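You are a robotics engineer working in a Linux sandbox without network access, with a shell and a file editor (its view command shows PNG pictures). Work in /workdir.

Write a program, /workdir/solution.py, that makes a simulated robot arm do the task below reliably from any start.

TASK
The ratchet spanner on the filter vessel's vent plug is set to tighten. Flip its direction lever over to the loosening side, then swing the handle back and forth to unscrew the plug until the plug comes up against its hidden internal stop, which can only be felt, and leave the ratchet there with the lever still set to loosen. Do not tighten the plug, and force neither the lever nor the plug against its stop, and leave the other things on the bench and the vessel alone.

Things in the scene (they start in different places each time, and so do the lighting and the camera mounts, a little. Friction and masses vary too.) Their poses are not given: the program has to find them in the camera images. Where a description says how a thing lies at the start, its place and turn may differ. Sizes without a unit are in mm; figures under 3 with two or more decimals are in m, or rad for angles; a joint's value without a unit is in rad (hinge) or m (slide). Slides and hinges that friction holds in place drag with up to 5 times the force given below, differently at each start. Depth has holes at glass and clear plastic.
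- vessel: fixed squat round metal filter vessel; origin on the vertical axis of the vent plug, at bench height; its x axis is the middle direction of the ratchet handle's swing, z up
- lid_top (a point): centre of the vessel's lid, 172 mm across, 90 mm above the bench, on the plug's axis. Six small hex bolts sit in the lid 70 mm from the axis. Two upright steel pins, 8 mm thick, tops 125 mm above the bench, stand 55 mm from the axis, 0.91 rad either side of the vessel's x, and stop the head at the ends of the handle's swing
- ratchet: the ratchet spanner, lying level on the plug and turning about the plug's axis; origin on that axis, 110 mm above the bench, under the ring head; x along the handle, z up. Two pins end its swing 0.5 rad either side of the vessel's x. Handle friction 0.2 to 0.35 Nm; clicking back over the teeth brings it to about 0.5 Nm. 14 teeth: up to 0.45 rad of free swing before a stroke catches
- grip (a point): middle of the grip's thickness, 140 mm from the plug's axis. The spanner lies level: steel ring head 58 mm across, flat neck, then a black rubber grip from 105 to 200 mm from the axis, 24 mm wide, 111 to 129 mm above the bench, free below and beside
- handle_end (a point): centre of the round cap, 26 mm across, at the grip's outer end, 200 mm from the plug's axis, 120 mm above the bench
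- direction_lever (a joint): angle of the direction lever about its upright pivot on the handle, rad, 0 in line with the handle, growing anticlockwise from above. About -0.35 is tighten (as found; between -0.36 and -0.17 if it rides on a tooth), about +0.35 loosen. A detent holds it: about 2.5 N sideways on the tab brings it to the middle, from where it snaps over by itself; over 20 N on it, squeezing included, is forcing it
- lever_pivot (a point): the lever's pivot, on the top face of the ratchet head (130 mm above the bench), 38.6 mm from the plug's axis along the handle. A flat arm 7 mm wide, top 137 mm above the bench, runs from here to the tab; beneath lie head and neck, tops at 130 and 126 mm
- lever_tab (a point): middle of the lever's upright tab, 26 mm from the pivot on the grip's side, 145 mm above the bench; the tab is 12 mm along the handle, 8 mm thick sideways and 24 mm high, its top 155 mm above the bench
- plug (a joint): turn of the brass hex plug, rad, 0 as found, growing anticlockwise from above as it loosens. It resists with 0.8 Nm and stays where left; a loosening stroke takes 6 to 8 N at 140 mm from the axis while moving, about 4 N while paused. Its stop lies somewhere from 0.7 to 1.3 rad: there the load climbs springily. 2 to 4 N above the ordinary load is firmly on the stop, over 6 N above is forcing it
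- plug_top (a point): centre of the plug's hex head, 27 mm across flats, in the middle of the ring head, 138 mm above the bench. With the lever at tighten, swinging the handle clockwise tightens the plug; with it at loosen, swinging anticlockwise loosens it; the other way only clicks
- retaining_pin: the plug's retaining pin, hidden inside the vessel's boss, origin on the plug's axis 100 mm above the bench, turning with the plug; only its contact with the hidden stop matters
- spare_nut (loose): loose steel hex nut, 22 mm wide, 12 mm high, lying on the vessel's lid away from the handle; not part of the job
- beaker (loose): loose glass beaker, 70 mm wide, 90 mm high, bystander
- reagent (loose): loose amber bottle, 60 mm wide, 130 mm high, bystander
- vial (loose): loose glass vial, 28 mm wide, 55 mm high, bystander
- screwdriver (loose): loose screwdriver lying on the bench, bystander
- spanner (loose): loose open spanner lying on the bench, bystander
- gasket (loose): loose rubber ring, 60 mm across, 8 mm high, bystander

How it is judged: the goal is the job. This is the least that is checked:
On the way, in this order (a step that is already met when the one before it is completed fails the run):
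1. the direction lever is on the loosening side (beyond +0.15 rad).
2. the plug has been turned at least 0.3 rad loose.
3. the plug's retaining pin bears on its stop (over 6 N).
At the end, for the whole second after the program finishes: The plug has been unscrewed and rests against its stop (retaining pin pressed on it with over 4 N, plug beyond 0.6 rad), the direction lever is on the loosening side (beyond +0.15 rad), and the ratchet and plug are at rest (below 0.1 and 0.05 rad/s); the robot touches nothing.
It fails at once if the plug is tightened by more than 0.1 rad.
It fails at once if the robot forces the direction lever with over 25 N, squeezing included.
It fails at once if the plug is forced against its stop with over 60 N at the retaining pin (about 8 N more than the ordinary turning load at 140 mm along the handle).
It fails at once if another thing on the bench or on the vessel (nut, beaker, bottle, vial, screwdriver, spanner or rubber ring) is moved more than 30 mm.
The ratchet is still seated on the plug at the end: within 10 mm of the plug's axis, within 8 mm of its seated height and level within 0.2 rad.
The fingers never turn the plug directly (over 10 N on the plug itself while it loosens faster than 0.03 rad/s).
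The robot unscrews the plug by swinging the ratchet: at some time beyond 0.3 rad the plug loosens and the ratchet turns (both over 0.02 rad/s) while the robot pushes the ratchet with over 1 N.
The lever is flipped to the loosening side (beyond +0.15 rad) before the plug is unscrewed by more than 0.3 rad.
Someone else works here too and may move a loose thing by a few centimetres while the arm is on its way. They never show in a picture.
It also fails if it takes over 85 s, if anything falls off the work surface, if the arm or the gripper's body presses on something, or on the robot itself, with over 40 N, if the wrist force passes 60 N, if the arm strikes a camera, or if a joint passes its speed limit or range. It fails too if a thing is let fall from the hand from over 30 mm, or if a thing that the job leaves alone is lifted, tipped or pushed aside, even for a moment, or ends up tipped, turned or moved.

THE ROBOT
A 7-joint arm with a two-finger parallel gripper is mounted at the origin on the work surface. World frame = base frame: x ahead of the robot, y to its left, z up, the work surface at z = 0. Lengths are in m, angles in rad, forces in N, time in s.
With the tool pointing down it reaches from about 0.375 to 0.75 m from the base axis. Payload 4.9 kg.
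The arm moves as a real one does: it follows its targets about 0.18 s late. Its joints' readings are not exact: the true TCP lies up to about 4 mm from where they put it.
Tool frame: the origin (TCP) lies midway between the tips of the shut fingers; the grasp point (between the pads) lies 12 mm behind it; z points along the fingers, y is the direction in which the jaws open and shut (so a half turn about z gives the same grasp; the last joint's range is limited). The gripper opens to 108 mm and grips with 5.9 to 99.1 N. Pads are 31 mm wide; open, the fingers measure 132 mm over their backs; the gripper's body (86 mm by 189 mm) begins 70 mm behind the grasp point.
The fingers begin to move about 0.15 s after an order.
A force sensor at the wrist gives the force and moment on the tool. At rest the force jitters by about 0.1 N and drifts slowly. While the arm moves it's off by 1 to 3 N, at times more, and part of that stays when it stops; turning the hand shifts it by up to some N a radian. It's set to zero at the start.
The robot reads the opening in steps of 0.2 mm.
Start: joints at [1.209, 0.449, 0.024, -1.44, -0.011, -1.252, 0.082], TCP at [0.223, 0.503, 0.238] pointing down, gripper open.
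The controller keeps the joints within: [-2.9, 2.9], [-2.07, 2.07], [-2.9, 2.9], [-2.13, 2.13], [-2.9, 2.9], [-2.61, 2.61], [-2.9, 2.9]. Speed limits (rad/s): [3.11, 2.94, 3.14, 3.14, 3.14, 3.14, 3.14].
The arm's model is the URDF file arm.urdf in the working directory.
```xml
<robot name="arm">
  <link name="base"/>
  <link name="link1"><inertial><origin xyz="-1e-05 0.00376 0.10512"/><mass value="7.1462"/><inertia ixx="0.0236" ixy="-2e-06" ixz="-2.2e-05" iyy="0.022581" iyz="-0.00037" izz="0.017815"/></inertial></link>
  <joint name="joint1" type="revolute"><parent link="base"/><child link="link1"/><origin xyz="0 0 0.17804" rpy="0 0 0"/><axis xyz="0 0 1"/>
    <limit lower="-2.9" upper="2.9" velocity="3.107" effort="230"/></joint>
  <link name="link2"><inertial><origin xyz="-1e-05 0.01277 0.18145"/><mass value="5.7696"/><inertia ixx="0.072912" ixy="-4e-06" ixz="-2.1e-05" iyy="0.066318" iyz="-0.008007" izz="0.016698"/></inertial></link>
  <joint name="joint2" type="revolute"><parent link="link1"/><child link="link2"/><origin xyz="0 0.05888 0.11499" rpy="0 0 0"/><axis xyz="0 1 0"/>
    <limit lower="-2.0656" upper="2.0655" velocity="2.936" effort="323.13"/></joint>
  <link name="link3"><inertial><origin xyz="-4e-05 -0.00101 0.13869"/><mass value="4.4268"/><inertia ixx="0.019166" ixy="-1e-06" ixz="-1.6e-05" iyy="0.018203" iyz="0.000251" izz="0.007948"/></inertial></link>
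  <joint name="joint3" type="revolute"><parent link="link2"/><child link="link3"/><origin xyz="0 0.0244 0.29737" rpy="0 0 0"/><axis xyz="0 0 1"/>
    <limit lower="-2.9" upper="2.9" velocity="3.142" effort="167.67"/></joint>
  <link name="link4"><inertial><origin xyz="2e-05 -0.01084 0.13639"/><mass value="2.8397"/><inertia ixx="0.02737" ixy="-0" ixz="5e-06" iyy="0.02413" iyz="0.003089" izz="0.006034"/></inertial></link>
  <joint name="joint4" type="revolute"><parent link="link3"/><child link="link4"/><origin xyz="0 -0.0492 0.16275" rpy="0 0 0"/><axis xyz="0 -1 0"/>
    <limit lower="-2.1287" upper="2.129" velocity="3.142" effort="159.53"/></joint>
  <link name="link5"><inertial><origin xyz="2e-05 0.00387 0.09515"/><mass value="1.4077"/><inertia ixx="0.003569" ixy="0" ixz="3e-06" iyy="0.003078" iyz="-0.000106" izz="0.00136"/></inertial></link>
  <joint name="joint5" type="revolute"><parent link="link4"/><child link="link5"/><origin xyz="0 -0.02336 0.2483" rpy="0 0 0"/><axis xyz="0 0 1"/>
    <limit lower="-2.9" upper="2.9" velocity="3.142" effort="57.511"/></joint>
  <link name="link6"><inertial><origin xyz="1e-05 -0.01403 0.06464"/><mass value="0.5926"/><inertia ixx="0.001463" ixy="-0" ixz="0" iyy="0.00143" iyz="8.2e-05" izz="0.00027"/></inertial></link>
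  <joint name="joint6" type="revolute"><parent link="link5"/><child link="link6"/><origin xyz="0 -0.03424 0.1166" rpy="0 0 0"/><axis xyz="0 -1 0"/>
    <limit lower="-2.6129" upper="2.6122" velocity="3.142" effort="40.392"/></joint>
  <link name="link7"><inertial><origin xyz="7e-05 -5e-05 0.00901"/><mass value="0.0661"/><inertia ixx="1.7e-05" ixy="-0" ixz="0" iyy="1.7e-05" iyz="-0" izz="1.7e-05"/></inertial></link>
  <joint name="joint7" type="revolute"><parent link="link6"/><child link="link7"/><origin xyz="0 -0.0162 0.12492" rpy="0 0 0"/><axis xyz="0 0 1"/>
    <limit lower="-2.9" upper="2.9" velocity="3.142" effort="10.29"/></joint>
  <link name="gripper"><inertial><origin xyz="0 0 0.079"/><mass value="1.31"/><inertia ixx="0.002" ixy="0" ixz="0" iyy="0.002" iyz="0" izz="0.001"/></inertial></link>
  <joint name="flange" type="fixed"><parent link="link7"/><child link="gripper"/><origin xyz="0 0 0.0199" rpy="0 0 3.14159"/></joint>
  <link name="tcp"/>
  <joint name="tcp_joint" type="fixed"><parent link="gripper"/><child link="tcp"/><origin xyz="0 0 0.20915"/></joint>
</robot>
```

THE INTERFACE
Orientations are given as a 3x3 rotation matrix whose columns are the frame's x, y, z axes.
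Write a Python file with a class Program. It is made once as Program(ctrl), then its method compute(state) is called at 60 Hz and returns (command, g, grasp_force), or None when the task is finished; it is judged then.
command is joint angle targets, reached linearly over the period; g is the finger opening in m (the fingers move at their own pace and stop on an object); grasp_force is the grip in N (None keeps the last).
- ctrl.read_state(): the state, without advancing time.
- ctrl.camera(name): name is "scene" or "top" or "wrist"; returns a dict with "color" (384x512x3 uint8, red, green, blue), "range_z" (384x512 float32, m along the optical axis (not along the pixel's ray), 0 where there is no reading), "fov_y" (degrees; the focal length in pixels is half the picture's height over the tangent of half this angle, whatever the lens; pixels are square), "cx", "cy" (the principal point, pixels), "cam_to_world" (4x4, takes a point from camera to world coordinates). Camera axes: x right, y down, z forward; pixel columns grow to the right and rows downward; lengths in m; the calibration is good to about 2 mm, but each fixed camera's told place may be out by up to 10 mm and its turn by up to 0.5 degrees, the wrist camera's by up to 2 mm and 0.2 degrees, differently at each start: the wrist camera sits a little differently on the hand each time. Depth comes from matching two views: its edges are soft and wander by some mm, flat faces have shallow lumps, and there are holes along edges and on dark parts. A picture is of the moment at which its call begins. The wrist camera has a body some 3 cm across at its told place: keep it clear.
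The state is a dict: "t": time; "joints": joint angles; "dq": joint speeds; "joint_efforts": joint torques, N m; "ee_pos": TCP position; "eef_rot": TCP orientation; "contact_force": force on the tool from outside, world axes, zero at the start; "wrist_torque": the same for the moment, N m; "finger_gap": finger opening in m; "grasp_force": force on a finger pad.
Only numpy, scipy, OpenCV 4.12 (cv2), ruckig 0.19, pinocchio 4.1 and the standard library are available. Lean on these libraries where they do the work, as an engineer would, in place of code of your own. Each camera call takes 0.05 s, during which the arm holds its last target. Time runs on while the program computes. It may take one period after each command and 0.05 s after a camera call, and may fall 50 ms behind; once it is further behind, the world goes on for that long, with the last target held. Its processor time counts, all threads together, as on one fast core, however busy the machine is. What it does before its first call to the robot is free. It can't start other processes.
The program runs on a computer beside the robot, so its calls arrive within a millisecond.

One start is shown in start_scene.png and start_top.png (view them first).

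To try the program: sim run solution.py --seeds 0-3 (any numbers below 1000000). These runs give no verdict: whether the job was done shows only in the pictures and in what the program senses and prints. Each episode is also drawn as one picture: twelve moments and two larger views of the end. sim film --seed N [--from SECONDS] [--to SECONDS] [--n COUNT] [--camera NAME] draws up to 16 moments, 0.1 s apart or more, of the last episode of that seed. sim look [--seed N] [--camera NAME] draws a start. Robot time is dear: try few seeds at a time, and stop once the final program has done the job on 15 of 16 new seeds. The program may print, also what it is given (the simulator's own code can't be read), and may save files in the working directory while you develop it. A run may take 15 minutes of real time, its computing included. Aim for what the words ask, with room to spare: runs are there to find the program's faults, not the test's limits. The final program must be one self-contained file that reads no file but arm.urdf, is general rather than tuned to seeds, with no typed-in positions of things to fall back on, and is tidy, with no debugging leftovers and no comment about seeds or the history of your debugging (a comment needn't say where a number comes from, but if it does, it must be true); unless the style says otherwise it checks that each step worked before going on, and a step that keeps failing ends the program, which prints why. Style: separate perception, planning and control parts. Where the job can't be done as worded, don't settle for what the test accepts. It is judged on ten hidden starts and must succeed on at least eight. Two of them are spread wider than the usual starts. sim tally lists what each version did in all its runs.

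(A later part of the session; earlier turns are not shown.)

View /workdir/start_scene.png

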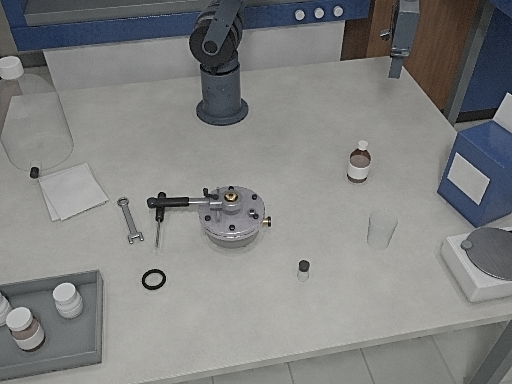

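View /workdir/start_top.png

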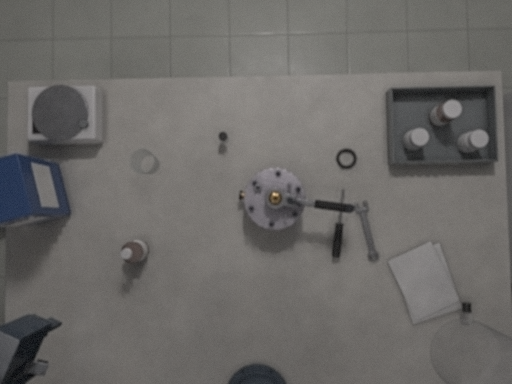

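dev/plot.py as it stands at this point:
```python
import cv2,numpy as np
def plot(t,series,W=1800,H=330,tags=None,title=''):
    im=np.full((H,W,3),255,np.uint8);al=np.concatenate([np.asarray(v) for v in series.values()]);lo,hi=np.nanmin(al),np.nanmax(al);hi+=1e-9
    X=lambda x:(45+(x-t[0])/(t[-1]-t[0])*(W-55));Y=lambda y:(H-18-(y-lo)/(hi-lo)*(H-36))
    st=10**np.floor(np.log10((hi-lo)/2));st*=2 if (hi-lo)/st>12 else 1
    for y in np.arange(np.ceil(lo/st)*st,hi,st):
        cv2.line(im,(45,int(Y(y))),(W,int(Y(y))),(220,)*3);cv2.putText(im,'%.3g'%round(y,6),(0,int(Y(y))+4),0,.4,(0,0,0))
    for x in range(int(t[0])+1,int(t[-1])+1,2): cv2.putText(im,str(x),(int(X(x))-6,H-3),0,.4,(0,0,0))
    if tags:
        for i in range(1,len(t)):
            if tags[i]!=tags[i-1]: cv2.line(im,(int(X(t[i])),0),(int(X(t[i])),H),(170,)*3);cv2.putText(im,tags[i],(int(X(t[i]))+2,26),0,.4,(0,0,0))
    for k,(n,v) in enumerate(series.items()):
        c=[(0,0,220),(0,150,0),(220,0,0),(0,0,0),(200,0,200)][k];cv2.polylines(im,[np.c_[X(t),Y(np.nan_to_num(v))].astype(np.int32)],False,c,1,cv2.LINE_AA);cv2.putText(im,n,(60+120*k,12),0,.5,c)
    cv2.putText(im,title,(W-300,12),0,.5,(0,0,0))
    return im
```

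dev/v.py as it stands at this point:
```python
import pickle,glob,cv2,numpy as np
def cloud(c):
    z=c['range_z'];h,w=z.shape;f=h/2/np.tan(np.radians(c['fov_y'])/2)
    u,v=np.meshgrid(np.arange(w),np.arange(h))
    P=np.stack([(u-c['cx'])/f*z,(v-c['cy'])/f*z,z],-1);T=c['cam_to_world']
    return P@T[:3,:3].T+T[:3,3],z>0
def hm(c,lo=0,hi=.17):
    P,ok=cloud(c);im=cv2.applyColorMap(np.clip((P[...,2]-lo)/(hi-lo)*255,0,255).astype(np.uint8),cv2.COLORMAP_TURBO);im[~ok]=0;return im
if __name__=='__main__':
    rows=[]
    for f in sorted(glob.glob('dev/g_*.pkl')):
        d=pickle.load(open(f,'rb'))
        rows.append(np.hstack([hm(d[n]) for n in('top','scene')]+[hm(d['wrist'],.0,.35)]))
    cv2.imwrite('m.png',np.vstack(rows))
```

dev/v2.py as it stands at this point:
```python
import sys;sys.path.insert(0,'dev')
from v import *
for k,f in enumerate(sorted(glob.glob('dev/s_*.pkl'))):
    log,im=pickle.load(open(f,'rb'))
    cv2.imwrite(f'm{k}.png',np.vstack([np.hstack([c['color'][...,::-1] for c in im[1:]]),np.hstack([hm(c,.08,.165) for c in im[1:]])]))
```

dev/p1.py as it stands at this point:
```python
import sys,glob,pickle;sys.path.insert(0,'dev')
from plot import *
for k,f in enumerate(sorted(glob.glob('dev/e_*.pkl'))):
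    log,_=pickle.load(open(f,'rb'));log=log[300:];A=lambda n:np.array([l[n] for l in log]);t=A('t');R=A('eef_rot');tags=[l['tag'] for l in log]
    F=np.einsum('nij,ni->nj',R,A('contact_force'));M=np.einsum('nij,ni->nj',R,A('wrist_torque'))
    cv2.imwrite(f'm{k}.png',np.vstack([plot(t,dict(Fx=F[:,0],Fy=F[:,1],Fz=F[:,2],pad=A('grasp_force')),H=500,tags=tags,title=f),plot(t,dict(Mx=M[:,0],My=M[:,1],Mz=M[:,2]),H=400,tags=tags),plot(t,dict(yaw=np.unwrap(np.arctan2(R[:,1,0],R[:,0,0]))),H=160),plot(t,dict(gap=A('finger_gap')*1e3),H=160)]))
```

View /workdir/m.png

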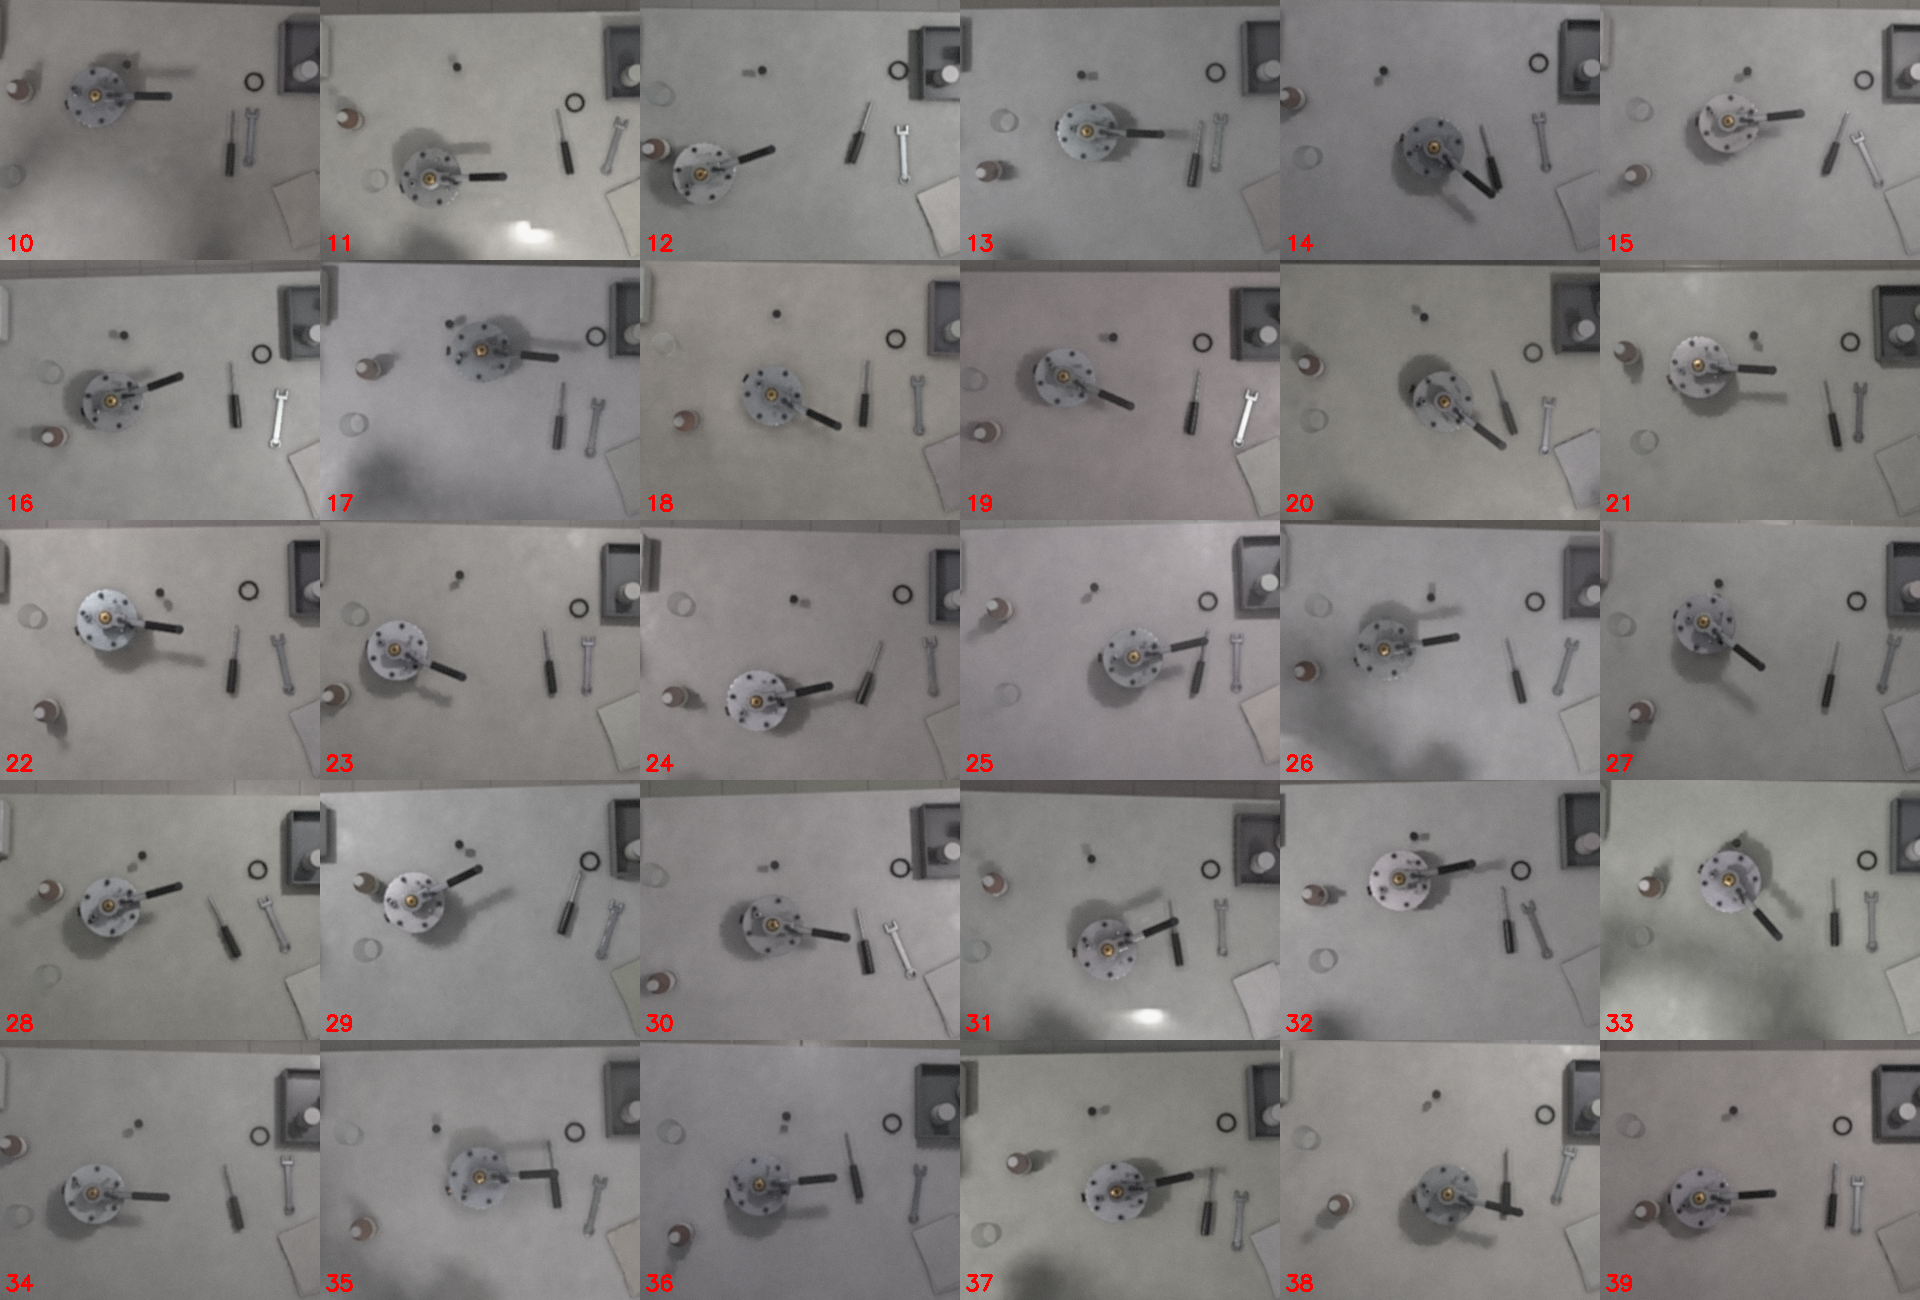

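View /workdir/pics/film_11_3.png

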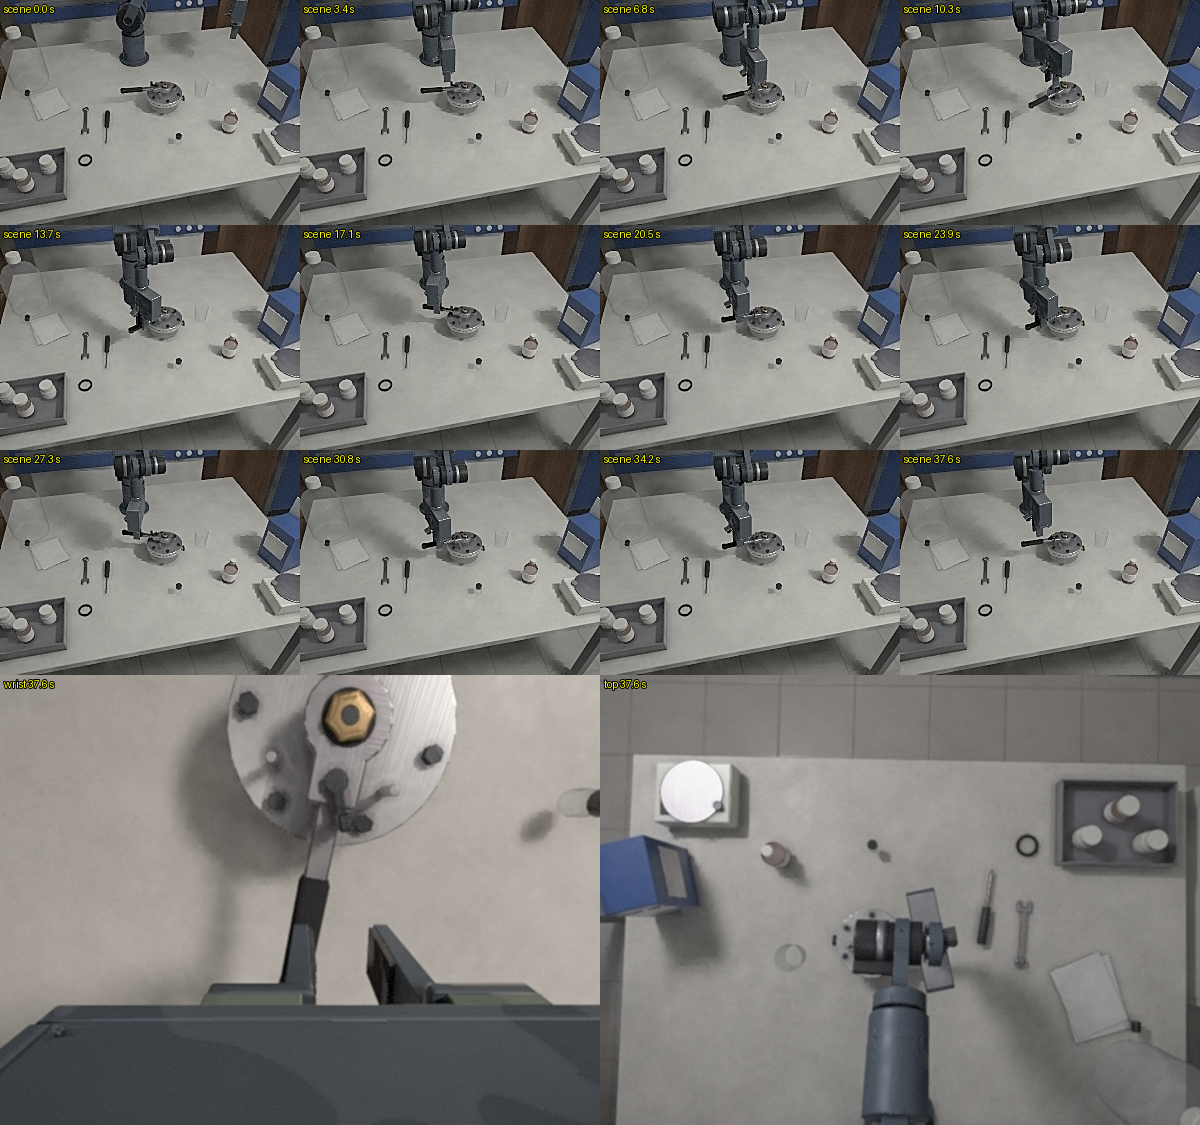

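```bash
cd /workdir; cat > solution.py <<'E'
"""Flip a ratchet's direction lever and unscrew a vent plug up to its hidden stop.

Perception finds the vessel with a fixed camera and measures the ratchet with the wrist
camera. Planning turns those measurements into hand poses that the arm can reach. Control
follows the poses and feels for the lever's snap and for the plug's stop.

Units are m, rad, N and s. A bearing is a direction about the plug's axis in the world
frame, growing anticlockwise. A hand pose is (x, y, z, yaw, pitch), fingers pointing down.
"""
from collections import deque
from dataclasses import dataclass

import cv2
import numpy as np
import pinocchio as pin
from ruckig import InputParameter, Ruckig, Synchronization, Trajectory

DT = 1 / 60

# The vessel and the ratchet.
LID_RADIUS, LID_HEIGHT = 0.086, 0.090
PIN_RADIUS, PIN_BEARING = 0.055, 0.91
SWING_LIMIT = 0.5
LEVER_PIVOT_RADIUS = 0.0386
HEX_STEP = np.pi / 3
LEAST_TURN_AT_STOP = 0.6


class StepFailed(Exception):
    """A step did not work; the message says why."""


def wrap(angle, period=2 * np.pi):
    return (angle + period / 2) % period - period / 2


def radial(bearing):
    return np.array([np.cos(bearing), np.sin(bearing)])


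def tangent(bearing):
    return radial(bearing + np.pi / 2)


def between(values, low, high):
    return (values > low) & (values < high)


# ---------------------------------------------------------------------------- perception

@dataclass
class Ratchet:
    """What one wrist picture says about the ratchet."""
    axis: np.ndarray    # the plug's axis, with the height of the bench as its z
    handle: float       # bearing of the handle
    middle: float       # bearing of the middle of the handle's swing
    lever: float        # angle of the direction lever, positive on the loosening side
    plug: float         # bearing of a corner of the plug's hex head


def point_cloud(picture):
    """World points of all the pixels that have a depth reading."""
    depth = picture["range_z"]
    focal = depth.shape[0] / 2 / np.tan(np.radians(picture["fov_y"]) / 2)
    rows, cols = np.nonzero(depth > 0)
    rays = np.column_stack([(cols - picture["cx"]) / focal, (rows - picture["cy"]) / focal,
                            np.ones(len(rows))])
    to_world = np.asarray(picture["cam_to_world"])
    return (rays * depth[rows, cols, None]) @ to_world[:3, :3].T + to_world[:3, 3]


def find_vessel(picture):
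    """Rough plug axis and handle bearing from a fixed camera."""
    low, high, cell = np.array([0.2, -0.55]), np.array([0.95, 0.55]), 0.005
    points = point_cloud(picture)
    points = points[between(points[:, :2], low, high).all(axis=1)]
    on_bench = np.abs(points[:, 2]) < 0.03
    if not on_bench.any():
        raise StepFailed("the bench is not in view")
    xy, z = points[:, :2], points[:, 2] - np.median(points[on_bench, 2])

    # The lid is a raised disc with nothing raised around it.
    raised = np.zeros(np.ceil((high - low) / cell).astype(int) + 1, np.float32)
    raised[tuple(((xy[between(z, 0.078, 0.15)] - low) / cell).astype(int).T)] = 1
    distance = np.hypot(*np.mgrid[-23:24, -23:24]) * cell
    disc, surround = distance <= LID_RADIUS, between(distance, LID_RADIUS, 0.11)
    template = (disc / disc.sum() - surround / surround.sum()).astype(np.float32)
    score = cv2.filter2D(raised, -1, template, borderType=cv2.BORDER_CONSTANT)
    if score.max() < 0.6:
        raise StepFailed("no round lid is in view")
    centre = low + (np.array(np.unravel_index(score.argmax(), score.shape)) + 0.5) * cell

    # The handle is the ray from the centre that is best covered along its whole length.
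    offsets = xy[between(z, 0.108, 0.16)] - centre
    offsets = offsets[np.hypot(*offsets.T) < 0.22]
    bearings = np.arange(-np.pi, np.pi, 0.04)
    stations = np.arange(0.04, 0.205, 0.01)
    cover = [np.histogram(offsets[np.abs(offsets @ tangent(b)) < 0.012] @ radial(b),
                          stations)[0].clip(max=20) for b in bearings]
    best = np.argmax(np.sum(cover, axis=1))
    if np.count_nonzero(cover[best]) < len(stations) / 2:
        raise StepFailed("no handle is in view on the lid")
    return np.append(centre, 0.0), bearings[best]


def outline(xy, least_area, most_area, name):
    """Centre and convex outline of the largest patch among the points."""
    if len(xy) < 20:
        raise StepFailed(f"the {name} is not in view")
    corner = xy.min(axis=0) - 0.003
    in_mm = ((xy - corner) * 1000).astype(np.float32)
    cells = tuple(np.round(in_mm).astype(int).T)
    mask = np.zeros([index.max() + 4 for index in cells], np.uint8)
    mask[cells] = 1
    for operation in (cv2.MORPH_CLOSE, cv2.MORPH_OPEN):
        mask = cv2.morphologyEx(mask, operation, np.ones((3, 3), np.uint8))
    labels = cv2.connectedComponents(mask)[1][cells]
    if not labels.any():
        raise StepFailed(f"the {name} is not in view")
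    hull = cv2.convexHull(in_mm[labels == np.bincount(labels[labels > 0]).argmax()])
    moments = cv2.moments(hull)
    if not least_area < moments["m00"] * 1e-6 < most_area:
        raise StepFailed(f"what should be the {name} has the wrong size")
    centre = np.array([moments["m10"], moments["m01"]]) / moments["m00"]
    return corner + centre / 1000, corner + hull[:, 0] / 1000


def measure_plug(xy, z, guess):
    """Centre of the plug's hex head and the bearing of one of its corners."""
    on_top = (np.hypot(*(xy - guess).T) < 0.04) & between(z, 0.134, 0.143)
    centre, hull = outline(xy[on_top], 450e-6, 850e-6, "plug")
    bearings = np.linspace(0, 2 * np.pi, 120, endpoint=False)
    extent = ((hull - centre) @ radial(bearings)).max(axis=0)
    return centre, np.angle(np.mean(extent * np.exp(6j * bearings))) / 6


def measure_handle(offsets, z, bearing):
    """Refine the handle's bearing from the middles of cross sections of neck and grip."""
    offsets = offsets[between(z, 0.119, 0.134)]
    for _ in range(3):
        along, across = offsets @ radial(bearing), offsets @ tangent(bearing)
        errors = []
        for station in np.arange(0.08, 0.15, 0.01):
            section = across[(np.abs(along - station) < 0.005) & (np.abs(across) < 0.04)]
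            if len(section) > 40:
                errors.append(np.percentile(section, [2, 98]).mean() / station)
        if len(errors) < 2:
            raise StepFailed("the handle is not in view")
        bearing += np.median(errors)
    return bearing


def measure_lever(local, z):
    """The lever's angle from the top of its tab, given points in the handle's frame."""
    on_top = between(z, 0.149, 0.16) & between(local, [0.05, -0.02], [0.078, 0.02]).all(axis=1)
    tab, _ = outline(local[on_top], 35e-6, 200e-6, "lever's tab")
    return np.arctan2(tab[1], tab[0] - LEVER_PIVOT_RADIUS)


def measure_swing(local, z):
    """The direction midway between the two end pins, in the handle's frame."""
    on_pins = ((np.abs(np.hypot(*local.T) - PIN_RADIUS) < 0.007) & between(z, 0.118, 0.129)
               & (np.abs(local[:, 1]) > 0.018))
    angles = np.arctan2(local[on_pins, 1], local[on_pins, 0])
    sides = angles[angles > 0], angles[angles < 0]
    if min(map(len, sides)) < 8:
        raise StepFailed("an end pin is not in view")
    left, right = map(np.median, sides)
    if abs((left - right) / 2 - PIN_BEARING) > 0.05:
        raise StepFailed("what should be the end pins are the wrong distance apart")
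    return (left + right) / 2


def measure_ratchet(picture, axis, handle):
    """Measure the ratchet in a wrist picture, given its rough axis and handle bearing."""
    points = point_cloud(picture)
    distance = np.hypot(*(points[:, :2] - axis[:2]).T)
    on_lid = (distance < LID_RADIUS) & (np.abs(points[:, 2] - LID_HEIGHT) < 0.012)
    if on_lid.sum() < 1000:
        raise StepFailed("the lid is not in view")
    bench = np.median(points[on_lid, 2]) - LID_HEIGHT
    points = points[(distance < 0.2) & between(points[:, 2] - bench, 0.11, 0.165)]
    xy, z = points[:, :2], points[:, 2] - bench

    centre, plug = measure_plug(xy, z, axis[:2])
    handle = measure_handle(xy - centre, z, handle)
    local = (xy - centre) @ np.column_stack([radial(handle), tangent(handle)])
    return Ratchet(np.append(centre, bench), handle, handle + measure_swing(local, z),
                   measure_lever(local, z), plug)


# ------------------------------------------------------------------------------ planning

CLEAR_HEIGHT = 0.185     # fingertips pass over everything on the vessel
LEVER_GAP = 0.040        # finger opening around the lever's tab
LEVER_RUN_UP = 0.33      # the pad comes down this far clockwise of the handle
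STROKE_LIMIT = 0.45      # strokes end short of the pins, so that a pin can't pass for the stop


class Kinematics:
    """Inverse kinematics with the third joint left as it is."""
    FREE = [0, 1, 3, 4, 5, 6]

    def __init__(self):
        self.model = pin.buildModelFromUrdf("arm.urdf")
        self.data = self.model.createData()
        self.tcp = self.model.getFrameId("tcp")

    def solve(self, pose, joints):
        """Joint angles for the pose, searched from the given ones; None if out of reach."""
        rotation = pin.rpy.rpyToMatrix(np.pi, -pose[4], pose[3])
        joints = joints.copy()
        for _ in range(25):
            pin.framesForwardKinematics(self.model, self.data, joints)
            tcp = self.data.oMf[self.tcp]
            error = np.append(pose[:3] - tcp.translation, pin.log3(rotation @ tcp.rotation.T))
            if np.abs(error).max() < 1e-6:
                return joints if self.margin(joints) > 0 else None
            jacobian = pin.computeFrameJacobian(self.model, self.data, joints, self.tcp,
                                                pin.LOCAL_WORLD_ALIGNED)
            step = np.linalg.lstsq(jacobian[:, self.FREE], error, rcond=None)[0]
            joints[self.FREE] += step * min(1.0, 0.3 / np.abs(step).max())
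        return None

    def margin(self, joints):
        """Angle left to the nearest joint limit or to a nearly straight elbow."""
        return min((joints - self.model.lowerPositionLimit).min(),
                   (self.model.upperPositionLimit - joints).min(), -joints[3] - 0.2) - 0.01

    def reaches(self, pose, joints):
        """Whether the pose is within reach with room to spare, in the posture of `joints`."""
        guess = joints.copy()
        guess[0] = np.arctan2(pose[1], pose[0])
        guess[6] = guess[0] - pose[3]
        solution = self.solve(pose, guess)
        return solution is not None and self.margin(solution) > 0.06


@dataclass
class Arc:
    """Hand poses that turn with the handle about the plug's axis."""
    axis: np.ndarray
    radius: float
    height: float        # of the fingertips above the bench
    skew: float = 0.0    # the pads are turned this far anticlockwise from the radius
    shift: float = 0.0   # the hand is moved this far anticlockwise along its jaws
    facing: float = 0.0  # yaw of the hand, less the bearing and the skew
    pitch: float = 0.0

    def pose(self, bearing, height=None):
        xy = self.radius * radial(bearing) + self.shift * tangent(bearing + self.skew)
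        position = self.axis + np.append(xy, self.height if height is None else height)
        return np.append(position, [bearing + self.skew + self.facing, self.pitch])


class Planner:
    """Chooses, for each step, a way of holding the hand that stays within reach."""

    def __init__(self, kinematics, posture):
        self.kinematics, self.posture = kinematics, posture

    def view(self, axis, handle):
        """A pose with the wrist camera above the plug, looking along the handle."""
        for turn in (0.0, -0.3, 0.3, -0.6, 0.6):
            arc = Arc(axis, 0.08, CLEAR_HEIGHT)
            if self._fit(arc, handle + turn, handle + turn, [(np.pi, 0.0)]):
                return arc.pose(handle + turn)
        raise StepFailed("no view of the ratchet is within reach")

    def lever_arc(self, ratchet):
        """The clockwise pad on the outer corner of the tab, above the lever's flat arm."""
        arc = Arc(ratchet.axis, 0.068, 0.143, skew=0.15, shift=LEVER_GAP / 2)
        if not self._fit(arc, ratchet.handle - LEVER_RUN_UP, ratchet.middle + SWING_LIMIT,
                         [(np.pi, 0.0), (0.0, 0.0)]):
            raise StepFailed("the lever is out of reach")
        return arc

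    def stroke_arc(self, ratchet):
        """The fingers astride the grip, skewed so that a pad's inner edge does the pushing."""
        arc = Arc(ratchet.axis, 0.135, 0.109, skew=0.06)
        stances = [stance for lean in (0.0, 0.15, 0.3) for stance in ((np.pi, -lean), (0.0, lean))]
        if not self._fit(arc, ratchet.middle - STROKE_LIMIT, ratchet.middle + SWING_LIMIT, stances):
            raise StepFailed("the handle's swing is out of reach")
        return arc

    def _fit(self, arc, first, last, stances):
        """Give the arc the first (facing, pitch) in which all of it can be reached."""
        ahead = np.arctan2(arc.axis[1], arc.axis[0]) - (first + last) / 2
        for facing, pitch in stances:
            arc.facing, arc.pitch = ahead + wrap(facing - ahead), pitch
            poses = [arc.pose(bearing) for bearing in np.unique(np.linspace(first, last, 5))]
            if all(self.kinematics.reaches(pose, self.posture)
                   for pose in poses + [arc.pose(last, CLEAR_HEIGHT)]):
                return True
        return False


def straight_line(start, goal, speed):
    """Jerk-limited hand poses from start to goal, one for each control period."""
    request = InputParameter(5)
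    request.current_position, request.target_position = list(start), list(goal)
    request.max_velocity = [speed] * 3 + [1.5, 0.5]
    request.max_acceleration = [0.8] * 3 + [3.0, 1.5]
    request.max_jerk = [5.0] * 3 + [20.0, 10.0]
    request.synchronization = Synchronization.Phase
    path = Trajectory(5)
    Ruckig(5).calculate(request, path)
    return [np.array(path.at_time(min(t, path.duration))[0])
            for t in np.arange(DT, path.duration + DT, DT)]


# ------------------------------------------------------------------------------- control

ENTRY_GAP, STROKE_GAP = 0.046, 0.032   # the grip is pushed from either side, never squeezed
FINGER_FORCE = 40.0                    # keeps the fingers from giving way

LEVER_SPEED, BACK_SPEED, TURN_SPEED, CREEP_SPEED, EASE_SPEED = 0.3, 0.35, 0.15, 0.035, 0.08

# Loads on the pushing pad. In a loosening stroke it bears about 120 mm from the plug's axis.
LEVER_MOST_LOAD = 7.0
CLICKING_MOST_LOAD = 5.0
CAUGHT_LOAD = 4.5        # above this the plug is being driven
JAMMED_LOAD = 16.0
STOP_LOAD = 3.2          # above the ordinary load: firmly on the stop
STOP_HELD_LOAD = 2.2     # above the ordinary load: still on it after a pause


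class Hand:
    """The hand's targets and what it feels. Motions are generators, one step per period."""

    def __init__(self, state):
        rotation = state["eef_rot"]
        self.pose = np.append(state["ee_pos"], [np.arctan2(rotation[1, 0], rotation[0, 0]), 0.0])
        self.gap = LEVER_GAP
        self.zero = np.zeros(3)
        self.recent = deque(maxlen=5)

    def sense(self, state):
        self.recent.append(np.append(state["contact_force"], state["grasp_force"]))

    def tare(self):
        self.zero = np.median(self.recent, axis=0)[:3]

    def force(self):
        return np.median(self.recent, axis=0)[:3] - self.zero

    def load(self):
        """Sideways load on the pushing finger.

        The pad reading is half of the load when only one pad touches. The rougher wrist
        sensor takes over if it reads clearly more, as it would if the pad missed the contact.
        """
        on_pad = 2 * np.median(self.recent, axis=0)[3]
        return max(on_pad, abs(self.force()[:2] @ tangent(self.pose[3])) - 2.5)

    def wait(self, duration):
        for _ in range(round(duration / DT)):
            yield

    def move(self, goal, speed=0.3):
        for self.pose in straight_line(self.pose, goal, speed):
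            yield

    def rise(self):
        goal = self.pose.copy()
        goal[2] = max(goal[2], CLEAR_HEIGHT)
        yield from self.move(goal, 0.12)

    def lower_onto(self, arc, bearing):
        """Come down onto the arc from above; if something is in the way, go up again."""
        yield from self.move(arc.pose(bearing, CLEAR_HEIGHT))
        yield from self.wait(0.3)
        self.tare()
        goal = arc.pose(bearing)
        for self.pose in straight_line(self.pose, goal, 0.05) + [goal] * 18:
            yield
            if np.linalg.norm(self.force()) > 6.0:
                yield from self.rise()
                return False
        self.tare()
        return True


class Job:
    """The steps of the job, each checked before the next."""

    def __init__(self, ctrl, hand, planner):
        self.ctrl, self.hand, self.planner = ctrl, hand, planner
        self.ratchet = None      # the latest measurement
        self.arc = None          # the arc that the hand is on, if any
        self.bearing = 0.0       # the hand's place on that arc
        self.driven = 0.0        # swing made under the plug's load so far
        self.plain_loads = []    # loads felt while the plug can't yet be at its stop

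    def run(self):
        try:
            yield from self.look(*self.locate())
            plug_as_found = self.ratchet.plug
            yield from self.flip_lever()
            yield from self.straddle_grip()
            yield from self.unscrew()
            yield from self.withdraw()
            yield from self.check_result(plug_as_found)
        except StepFailed as failure:
            print(f"Stopped: {failure}.")
            yield from self.withdraw()

    def locate(self):
        for camera in ("top", "top", "scene"):
            try:
                return find_vessel(self.ctrl.camera(camera))
            except StepFailed as failure:
                reason = failure
        raise StepFailed(f"can't find the vessel: {reason}")

    def look(self, axis, handle):
        """Measure the ratchet from above, from slightly different places if need be."""
        for turn in (0.0, -0.15, 0.15):
            yield from self.hand.move(self.planner.view(axis, handle + turn))
            yield from self.hand.wait(0.5)
            try:
                self.ratchet = measure_ratchet(self.ctrl.camera("wrist"), axis, handle)
                return
            except StepFailed as failure:
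                reason = failure
        raise StepFailed(f"can't measure the ratchet: {reason}")

    def enter(self, arc, bearing, gap):
        self.hand.gap = gap
        entered = yield from self.hand.lower_onto(arc, bearing)
        if entered:
            self.arc, self.bearing = arc, bearing
        return entered

    def advance(self, speed):
        """Go on along the arc for one period."""
        self.bearing += speed * DT
        self.hand.pose = self.arc.pose(self.bearing)
        yield

    def withdraw(self):
        """Take the load off gently, so that the handle isn't flicked, and lift the hand."""
        if self.arc is not None:
            # The load on the hand points the way that relieves it.
            direction = np.sign(self.hand.force()[:2] @ tangent(self.bearing))
            for _ in range(round(3.0 / DT)):
                if self.hand.load() < 1.0:
                    break
                yield from self.advance(direction * EASE_SPEED)
            self.arc = None
            self.hand.gap = ENTRY_GAP
            yield from self.hand.wait(0.4)
        yield from self.hand.rise()

    def flip_lever(self):
        for _ in range(3):
            handle = self.ratchet.handle
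            arc = self.planner.lever_arc(self.ratchet)
            if (yield from self.enter(arc, handle - LEVER_RUN_UP, LEVER_GAP)):
                yield from self.push_tab()
                handle = max(handle, self.bearing)
                yield from self.withdraw()
            yield from self.look(self.ratchet.axis, handle)
            if self.ratchet.lever > 0.12:
                return
        raise StepFailed(f"the lever won't flip: it stays at {self.ratchet.lever:.2f} rad")

    def push_tab(self):
        """Push the tab anticlockwise until it snaps away from the pad.

        The handle may give way first, which only clicks, until its end pin holds it.
        """
        touched, free_time = False, 0.0
        while self.bearing < self.ratchet.middle + SWING_LIMIT + 0.01 and free_time < 0.08:
            yield from self.advance(LEVER_SPEED)
            load = self.hand.load()
            if load > LEVER_MOST_LOAD:
                return
            touched = touched or load > 0.8
            free_time = free_time + DT if touched and load < 0.2 else 0.0
        yield from self.hand.wait(0.2)

    def straddle_grip(self):
        for _ in range(3):
            arc = self.planner.stroke_arc(self.ratchet)
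            if (yield from self.enter(arc, self.ratchet.handle, ENTRY_GAP)):
                self.hand.gap = STROKE_GAP
                yield from self.hand.wait(0.4)
                return
            yield from self.look(self.ratchet.axis, self.ratchet.handle)
        raise StepFailed("something keeps the fingers from coming down beside the grip")

    def unscrew(self):
        for _ in range(5):
            yield from self.swing_back()
            before = self.driven
            if (yield from self.loosening_stroke()):
                return
            if self.driven - before < 0.1:
                raise StepFailed("the ratchet doesn't catch")
        raise StepFailed("the plug turns on and on without meeting a stop")

    def swing_back(self):
        """Click back to the start of the swing; a load here would tighten the plug."""
        unloaded_at = self.bearing - 0.2
        while self.bearing > self.ratchet.middle - STROKE_LIMIT:
            yield from self.advance(-BACK_SPEED)
            if self.bearing < unloaded_at and self.hand.load() > CLICKING_MOST_LOAD:
                raise StepFailed("the handle won't click back freely")
        yield from self.hand.wait(0.2)

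    def extra_load(self):
        """Load above the ordinary turning load, which is learnt early in the plug's turn."""
        load = self.hand.load()
        if self.driven < 0.3:
            if self.driven > 0.1 and load > CAUGHT_LOAD:
                self.plain_loads.append(load)
            return 0.0
        return load - np.median(self.plain_loads)

    def loosening_stroke(self):
        """Swing anticlockwise, slowing as the load climbs. True if the plug is on its stop."""
        while self.bearing < self.ratchet.middle + STROKE_LIMIT:
            if self.hand.load() > JAMMED_LOAD or np.linalg.norm(self.hand.force()) > 35.0:
                raise StepFailed("the handle is jammed")
            extra = self.extra_load()
            if extra > STOP_LOAD:
                yield from self.hand.wait(0.6)
                extra = self.extra_load()
                if extra > STOP_HELD_LOAD:
                    print(f"Stop felt: {extra:.1f} N above the ordinary "
                          f"{np.median(self.plain_loads):.1f} N on the pad.")
                    return True
            speed = np.interp(extra, [0.4, 1.6], [TURN_SPEED, CREEP_SPEED])
            if self.hand.load() > CAUGHT_LOAD:
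                self.driven += speed * DT
            yield from self.advance(speed)
        return False

    def check_result(self, plug_as_found):
        """See how far the plug has turned; the felt turn settles which corner is which."""
        yield from self.look(self.ratchet.axis, self.bearing)
        turn = self.driven + wrap(self.ratchet.plug - plug_as_found - self.driven, HEX_STEP)
        if turn < LEAST_TURN_AT_STOP:
            raise StepFailed(f"the plug stuck at {turn:.2f} rad, too early for its stop")
        if self.ratchet.lever < 0.15:
            raise StepFailed(f"the lever has gone back to {self.ratchet.lever:.2f} rad")
        print(f"Done: plug unscrewed by {turn:.2f} rad, lever at {self.ratchet.lever:+.2f} rad.")


class Program:
    def __init__(self, ctrl):
        self.kinematics = Kinematics()
        state = ctrl.read_state()
        self.joints = np.array(state["joints"])
        self.hand = Hand(state)
        self.job = Job(ctrl, self.hand, Planner(self.kinematics, self.joints))
        self.steps = self.job.run()

    def compute(self, state):
        self.hand.sense(state)
        try:
            next(self.steps)
        except StopIteration:
            return None
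        joints = self.kinematics.solve(self.hand.pose, self.joints)
        if joints is None:
            print("Stopped: the hand's path leaves the arm's reach.")
            return None
        self.joints = joints
        return joints, self.hand.gap, FINGER_FORCE
E
cat > dev/off.py <<'E'
import sys,glob,pickle,time;sys.path.insert(0,'.')
from solution import *
np.set_printoptions(precision=4,suppress=True)
for f in sorted(glob.glob('dev/g_*.pkl')):
    d=pickle.load(open(f,'rb'));print(find_vessel(d['top']),find_vessel(d['scene']))
for f in sorted(glob.glob('dev/s_*.pkl')):
    log,im=pickle.load(open(f,'rb'));t=time.time();ax,h=find_vessel(im[0]);t1=time.time();r=measure_ratchet(im[2],ax,h);print(ax,h,r,t1-t,time.time()-t1)
q0=np.array([1.209,0.449,0.024,-1.44,-0.011,-1.252,0.082]);K=Kinematics();P=Planner(K,q0)
q=K.solve(np.array([.55,0,.15,0,.2]),np.array([0,.45,0,-1.44,0,-1.25,0]));pin.framesForwardKinematics(K.model,K.data,q);print(K.data.oMf[K.tcp].rotation)
rng=np.random.default_rng(0);from collections import Counter;C=Counter();mx=0
for i in range(500):
    ax=np.array([rng.uniform(.41,.71),rng.uniform(-.15,.25),0]);mid=-1.57+rng.uniform(-.75,.75);h=mid+rng.uniform(-.48,.48);r=Ratchet(ax,h,mid,0,0)
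    try:
        v=P.view(ax,h);l=P.lever_arc(r);v2=P.view(ax,mid+.5);s=P.stroke_arc(r);v3=P.view(ax,mid-.4)
        C[(round(l.facing),round(s.facing),abs(s.pitch))]+=1
        way=[np.array([.2231,.5027,.2384,1.153,0]),v,l.pose(h-.33,.185),l.pose(h-.33)]+[l.pose(b) for b in np.linspace(h-.33,mid+.51,4)]+[l.pose(mid+.5,.185),v2,s.pose(mid+.5,.185)]+[s.pose(b) for b in np.linspace(mid+.5,mid-.45,6)]+[s.pose(mid-.45,.185),v3]
        q=q0
        for a,b in zip(way,way[1:]):
            for p in straight_line(a,b,.3)[::4]:
                n=K.solve(p,q)
                if n is None: raise StepFailed('path')
                mx=max(mx,abs(n-q).max()*15);q=n
    except StepFailed as e: C[str(e)]+=1;print(ax,round(mid,2),e)
print(C,mx)
E
python dev/off.py
```

```text
(array([0.6225, 0.0725, 0.    ]), np.float64(-1.2215926535897914)) (array([0.6375, 0.0575, 0.    ]), np.float64(-1.2215926535897914))
(array([ 0.6775, -0.0775,  0.    ]), np.float64(-2.6215926535897927)) (array([ 0.6725, -0.0725,  0.    ]), np.float64(-2.6215926535897927))
[0.4575 0.0725 0.    ] -1.6615926535897918 Ratchet(axis=array([0.4564, 0.0836, 0.001 ]), handle=np.float64(-1.6556381259725925), middle=np.float64(-1.5967954889024267), lever=np.float64(-0.34987956115501717), plug=np.float64(0.4951739171062555)) 0.02249908447265625 0.01690053939819336
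[0.6225 0.0725 0.    ] -1.2215926535897914 Ratchet(axis=array([0.6288, 0.061 , 0.0006]), handle=np.float64(-1.235749004433799), middle=np.float64(-1.1904811046331294), lever=np.float64(-0.350456056286245), plug=np.float64(-0.13957567564914805)) 0.022458553314208984 0.016119718551635742
[0.6525 0.1225 0.    ] -2.1415926535897922 Ratchet(axis=array([ 0.6428,  0.1241, -0.0008]), handle=np.float64(-2.1216095309819627), middle=np.float64(-1.7830056763693063), lever=np.float64(-0.232291605582635), plug=np.float64(0.3176018841551038)) 0.02261042594909668 0.014307737350463867
[ 0.6775 -0.0775  0.    ] -2.6215926535897927 Ratchet(axis=array([ 0.6733, -0.0742,  0.0006]), handle=np.float64(-2.607115340512635), middle=np.float64(-2.1555943941117084), lever=np.float64(-0.32368604238900067), plug=np.float64(-0.058501620808187355)) 0.021066904067993164 0.014789819717407227
[[ 0.9801 -0.      0.1987]
 [-0.     -1.     -0.    ]
 [ 0.1987  0.     -0.9801]]
[0.4222 0.1428 0.    ] -1.4 the handle's swing is out of reach
[0.4136 0.1352 0.    ] -1.24 the handle's swing is out of reach
[ 0.4348 -0.0089  0.    ] -1.54 the handle's swing is out of reach
[0.4136 0.0432 0.    ] -2.05 the handle's swing is out of reach
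[0.4119 0.1385 0.    ] -1.31 the handle's swing is out of reach
[ 0.412  -0.0769  0.    ] -1.69 the handle's swing is out of reach
[ 0.4176 -0.0761  0.    ] -1.96 the handle's swing is out of reach
[0.4146 0.0757 0.    ] -2.03 the handle's swing is out of reach
[0.4334 0.0033 0.    ] -2.07 the handle's swing is out of reach
[ 0.4248 -0.0434  0.    ] -2.22 the lever is out of reach
[ 0.4222 -0.0747  0.    ] -2.18 the handle's swing is out of reach
[0.7065 0.1307 0.    ] -0.96 the lever is out of reach
[0.413  0.1635 0.    ] -1.74 the handle's swing is out of reach
[0.4111 0.0567 0.    ] -1.76 the handle's swing is out of reach
[ 0.4256 -0.0609  0.    ] -2.2 the lever is out of reach
[ 0.4475 -0.0007  0.    ] -1.96 the handle's swing is out of reach
[0.7007 0.1992 0.    ] -1.01 the lever is out of reach
[0.4244 0.1125 0.    ] -2.3 the lever is out of reach
[ 0.4174 -0.0105  0.    ] -2.31 the lever is out of reach
[0.4115 0.1547 0.    ] -1.38 the handle's swing is out of reach
[0.4287 0.0734 0.    ] -2.29 the lever is out of reach
[0.4112 0.1427 0.    ] -1.77 the handle's swing is out of reach
[ 0.4236 -0.0186  0.    ] -2.23 the lever is out of reach
Counter({(3, 3, 0.0): 375, (3, 3, 0.15): 43, (0, 0, 0.0): 24, (3, 3, 0.3): 21, "the handle's swing is out of reach": 15, 'the lever is out of reach': 8, (0, 3, 0.0): 7, (0, 3, 0.15): 5, (0, 0, 0.15): 2}) 2.2274480261029286
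```

```bash
cd /workdir; python - <<'E'
s=open('solution.py').read()
def R(a,b):
    global s
    assert s.count(a)==1,a
    s=s.replace(a,b)
R("A hand pose is (x, y, z, yaw, pitch), fingers pointing down.","A hand pose is (x, y, z, yaw, lean): the fingers point down,\nleaning towards the robot's base if lean is positive and away from it if negative.")
R('''class Kinematics:
''','''def lean_rotation(position, lean):
    """The rotation that swings the fingers of a hand at this position towards the base."""
    return pin.exp3(lean * np.append(tangent(np.arctan2(position[1], position[0])), 0.0))


class Kinematics:
''')
R("rotation = pin.rpy.rpyToMatrix(np.pi, -pose[4], pose[3])","rotation = lean_rotation(pose, pose[4]) @ pin.rpy.rpyToMatrix(np.pi, 0.0, pose[3])")
R("    pitch: float = 0.0\n","    lean: float = 0.0\n")
R('''        xy = self.radius * radial(bearing) + self.shift * tangent(bearing + self.skew)
        position = self.axis + np.append(xy, self.height if height is None else height)
        return np.append(position, [bearing + self.skew + self.facing, self.pitch])
''','''        point = self.axis + np.append(self.radius * radial(bearing),
                                      self.height if height is None else height)
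        jaws = lean_rotation(point, self.lean) @ np.append(tangent(bearing + self.skew), 0.0)
        return np.append(point + self.shift * jaws, [bearing + self.skew + self.facing, self.lean])
''')
R('''stays within reach."""

''','''stays within reach."""
    LEANS = (0.0, 0.07, -0.07, 0.14, -0.14)
    CAMERA_INWARD, CAMERA_OUTWARD = np.pi, 0.0

''')
R("[(np.pi, 0.0)]):","[self.CAMERA_INWARD]):")
R('''ratchet.middle + SWING_LIMIT,
                         [(np.pi, 0.0), (0.0, 0.0)]):''','ratchet.middle + SWING_LIMIT):')
R('''        stances = [stance for lean in (0.0, 0.15, 0.3) for stance in ((np.pi, -lean), (0.0, lean))]\n''','')
R("SWING_LIMIT, stances):","SWING_LIMIT):")
R('''last, stances):
        """Give the arc the first (facing, pitch) in which''','''last, facings=(CAMERA_INWARD, CAMERA_OUTWARD)):
        """Give the arc the least lean and the first facing with which''')
R('''        for facing, pitch in stances:
            arc.facing, arc.pitch = ahead + wrap(facing - ahead), pitch''','''        for lean, facing in product(self.LEANS, facings):
            arc.facing, arc.lean = ahead + wrap(facing - ahead), lean''')
R("from dataclasses import dataclass\n","from dataclasses import dataclass\nfrom itertools import product\n")
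open('solution.py','w').write(s)
E
sed -i 's/abs(s.pitch))/l.lean,s.lean)/' dev/off.py; python dev/off.py | tail -n +7
cat > dev/logger.py <<'E'

import pickle
_P=Program
class Program(_P):
    def __init__(s,c):
        super().__init__(c);s.log=[]
    def compute(s,st):
        r=super().compute(st)
        g=s.steps;n=[]
        while g is not None and hasattr(g,'gi_code'): n.append(g.gi_code.co_name);g=g.gi_yieldfrom
        s.log.append(dict(st,tag=n[2] if len(n)>2 and n[1] in('unscrew','flip_lever') else n[min(1,len(n)-1)],load=s.hand.load(),b=s.job.bearing,pose=s.hand.pose.copy()))
        if r is None:
            R=s.job.ratchet;print(np.round(R.axis,3),'mid %.2f handle %.2f driven %.2f'%(R.middle,R.handle-R.middle,s.job.driven),'lean',max(abs(l['pose'][4]) for l in s.log))
            pickle.dump((s.log,0),open('/workdir/dev/e_%d_%d.pkl'%(R.axis[0]*1e3,R.axis[1]*1e3),'wb'))
        return r
E
cat > dev/p2.py <<'E'
import sys,glob,pickle;sys.path.insert(0,'dev')
from plot import *
rows=[]
for k,f in enumerate(sorted(glob.glob('dev/e_*.pkl'))):
    log,_=pickle.load(open(f,'rb'));log=log[200:];A=lambda n:np.array([l[n] for l in log]);t=A('t');R=A('eef_rot');tags=[l['tag'][:8] for l in log]
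    F=np.einsum('nij,ni->nj',R,A('contact_force'))
    rows.append(plot(t,dict(Fx=F[:,0],Fy=F[:,1],Fz=F[:,2],load=A('load')),H=380,tags=tags,title=f))
cv2.imwrite('m.png',np.vstack(rows))
E
```

```text
[[ 0.9801 -0.     -0.1987]
 [-0.     -1.     -0.    ]
 [-0.1987  0.     -0.9801]]
[0.4336 0.111  0.    ] -1.91 the handle's swing is out of reach
[0.4289 0.1404 0.    ] -2.19 the handle's swing is out of reach
[0.7042 0.0798 0.    ] -0.84 the handle's swing is out of reach
[0.4136 0.0432 0.    ] -2.05 the handle's swing is out of reach
[ 0.7011 -0.1214  0.    ] -1.15 the handle's swing is out of reach
[0.4473 0.0965 0.    ] -1.91 the handle's swing is out of reach
[0.4146 0.0757 0.    ] -2.03 the handle's swing is out of reach
[0.4468 0.1068 0.    ] -2.06 the handle's swing is out of reach
[0.4334 0.0033 0.    ] -2.07 the handle's swing is out of reach
[ 0.4248 -0.0434  0.    ] -2.22 the handle's swing is out of reach
[ 0.4222 -0.0747  0.    ] -2.18 the handle's swing is out of reach
[0.4421 0.0767 0.    ] -2.18 the handle's swing is out of reach
[0.413  0.1635 0.    ] -1.74 the handle's swing is out of reach
[0.4111 0.0567 0.    ] -1.76 the handle's swing is out of reach
[ 0.4256 -0.0609  0.    ] -2.2 the handle's swing is out of reach
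[0.4207 0.1751 0.    ] -1.81 the handle's swing is out of reach
[ 0.7005 -0.1243  0.    ] -1.18 the handle's swing is out of reach
[0.4244 0.1125 0.    ] -2.3 the handle's swing is out of reach
[ 0.4174 -0.0105  0.    ] -2.31 the handle's swing is out of reach
[0.4292 0.151  0.    ] -1.9 the handle's swing is out of reach
[0.4287 0.0734 0.    ] -2.29 the handle's swing is out of reach
[0.4112 0.1427 0.    ] -1.77 the handle's swing is out of reach
[ 0.4236 -0.0186  0.    ] -2.23 the handle's swing is out of reach
Counter({(3, 3, 0.0, 0.0): 375, (0, 0, 0.0, 0.0): 24, "the handle's swing is out of reach": 23, (3, 3, 0.0, 0.07): 21, (3, 3, 0.0, -0.07): 19, (3, 3, 0.0, 0.14): 15, (0, 3, 0.0, 0.0): 7, (3, 3, 0.0, -0.14): 7, (0, 3, 0.0, -0.14): 2, (0, 0, 0.0, -0.07): 2, (3, 3, -0.07, -0.14): 2, (0, 0, 0.0, -0.14): 2, (0, 3, 0.0, -0.07): 1}) 2.2274480261029286
```

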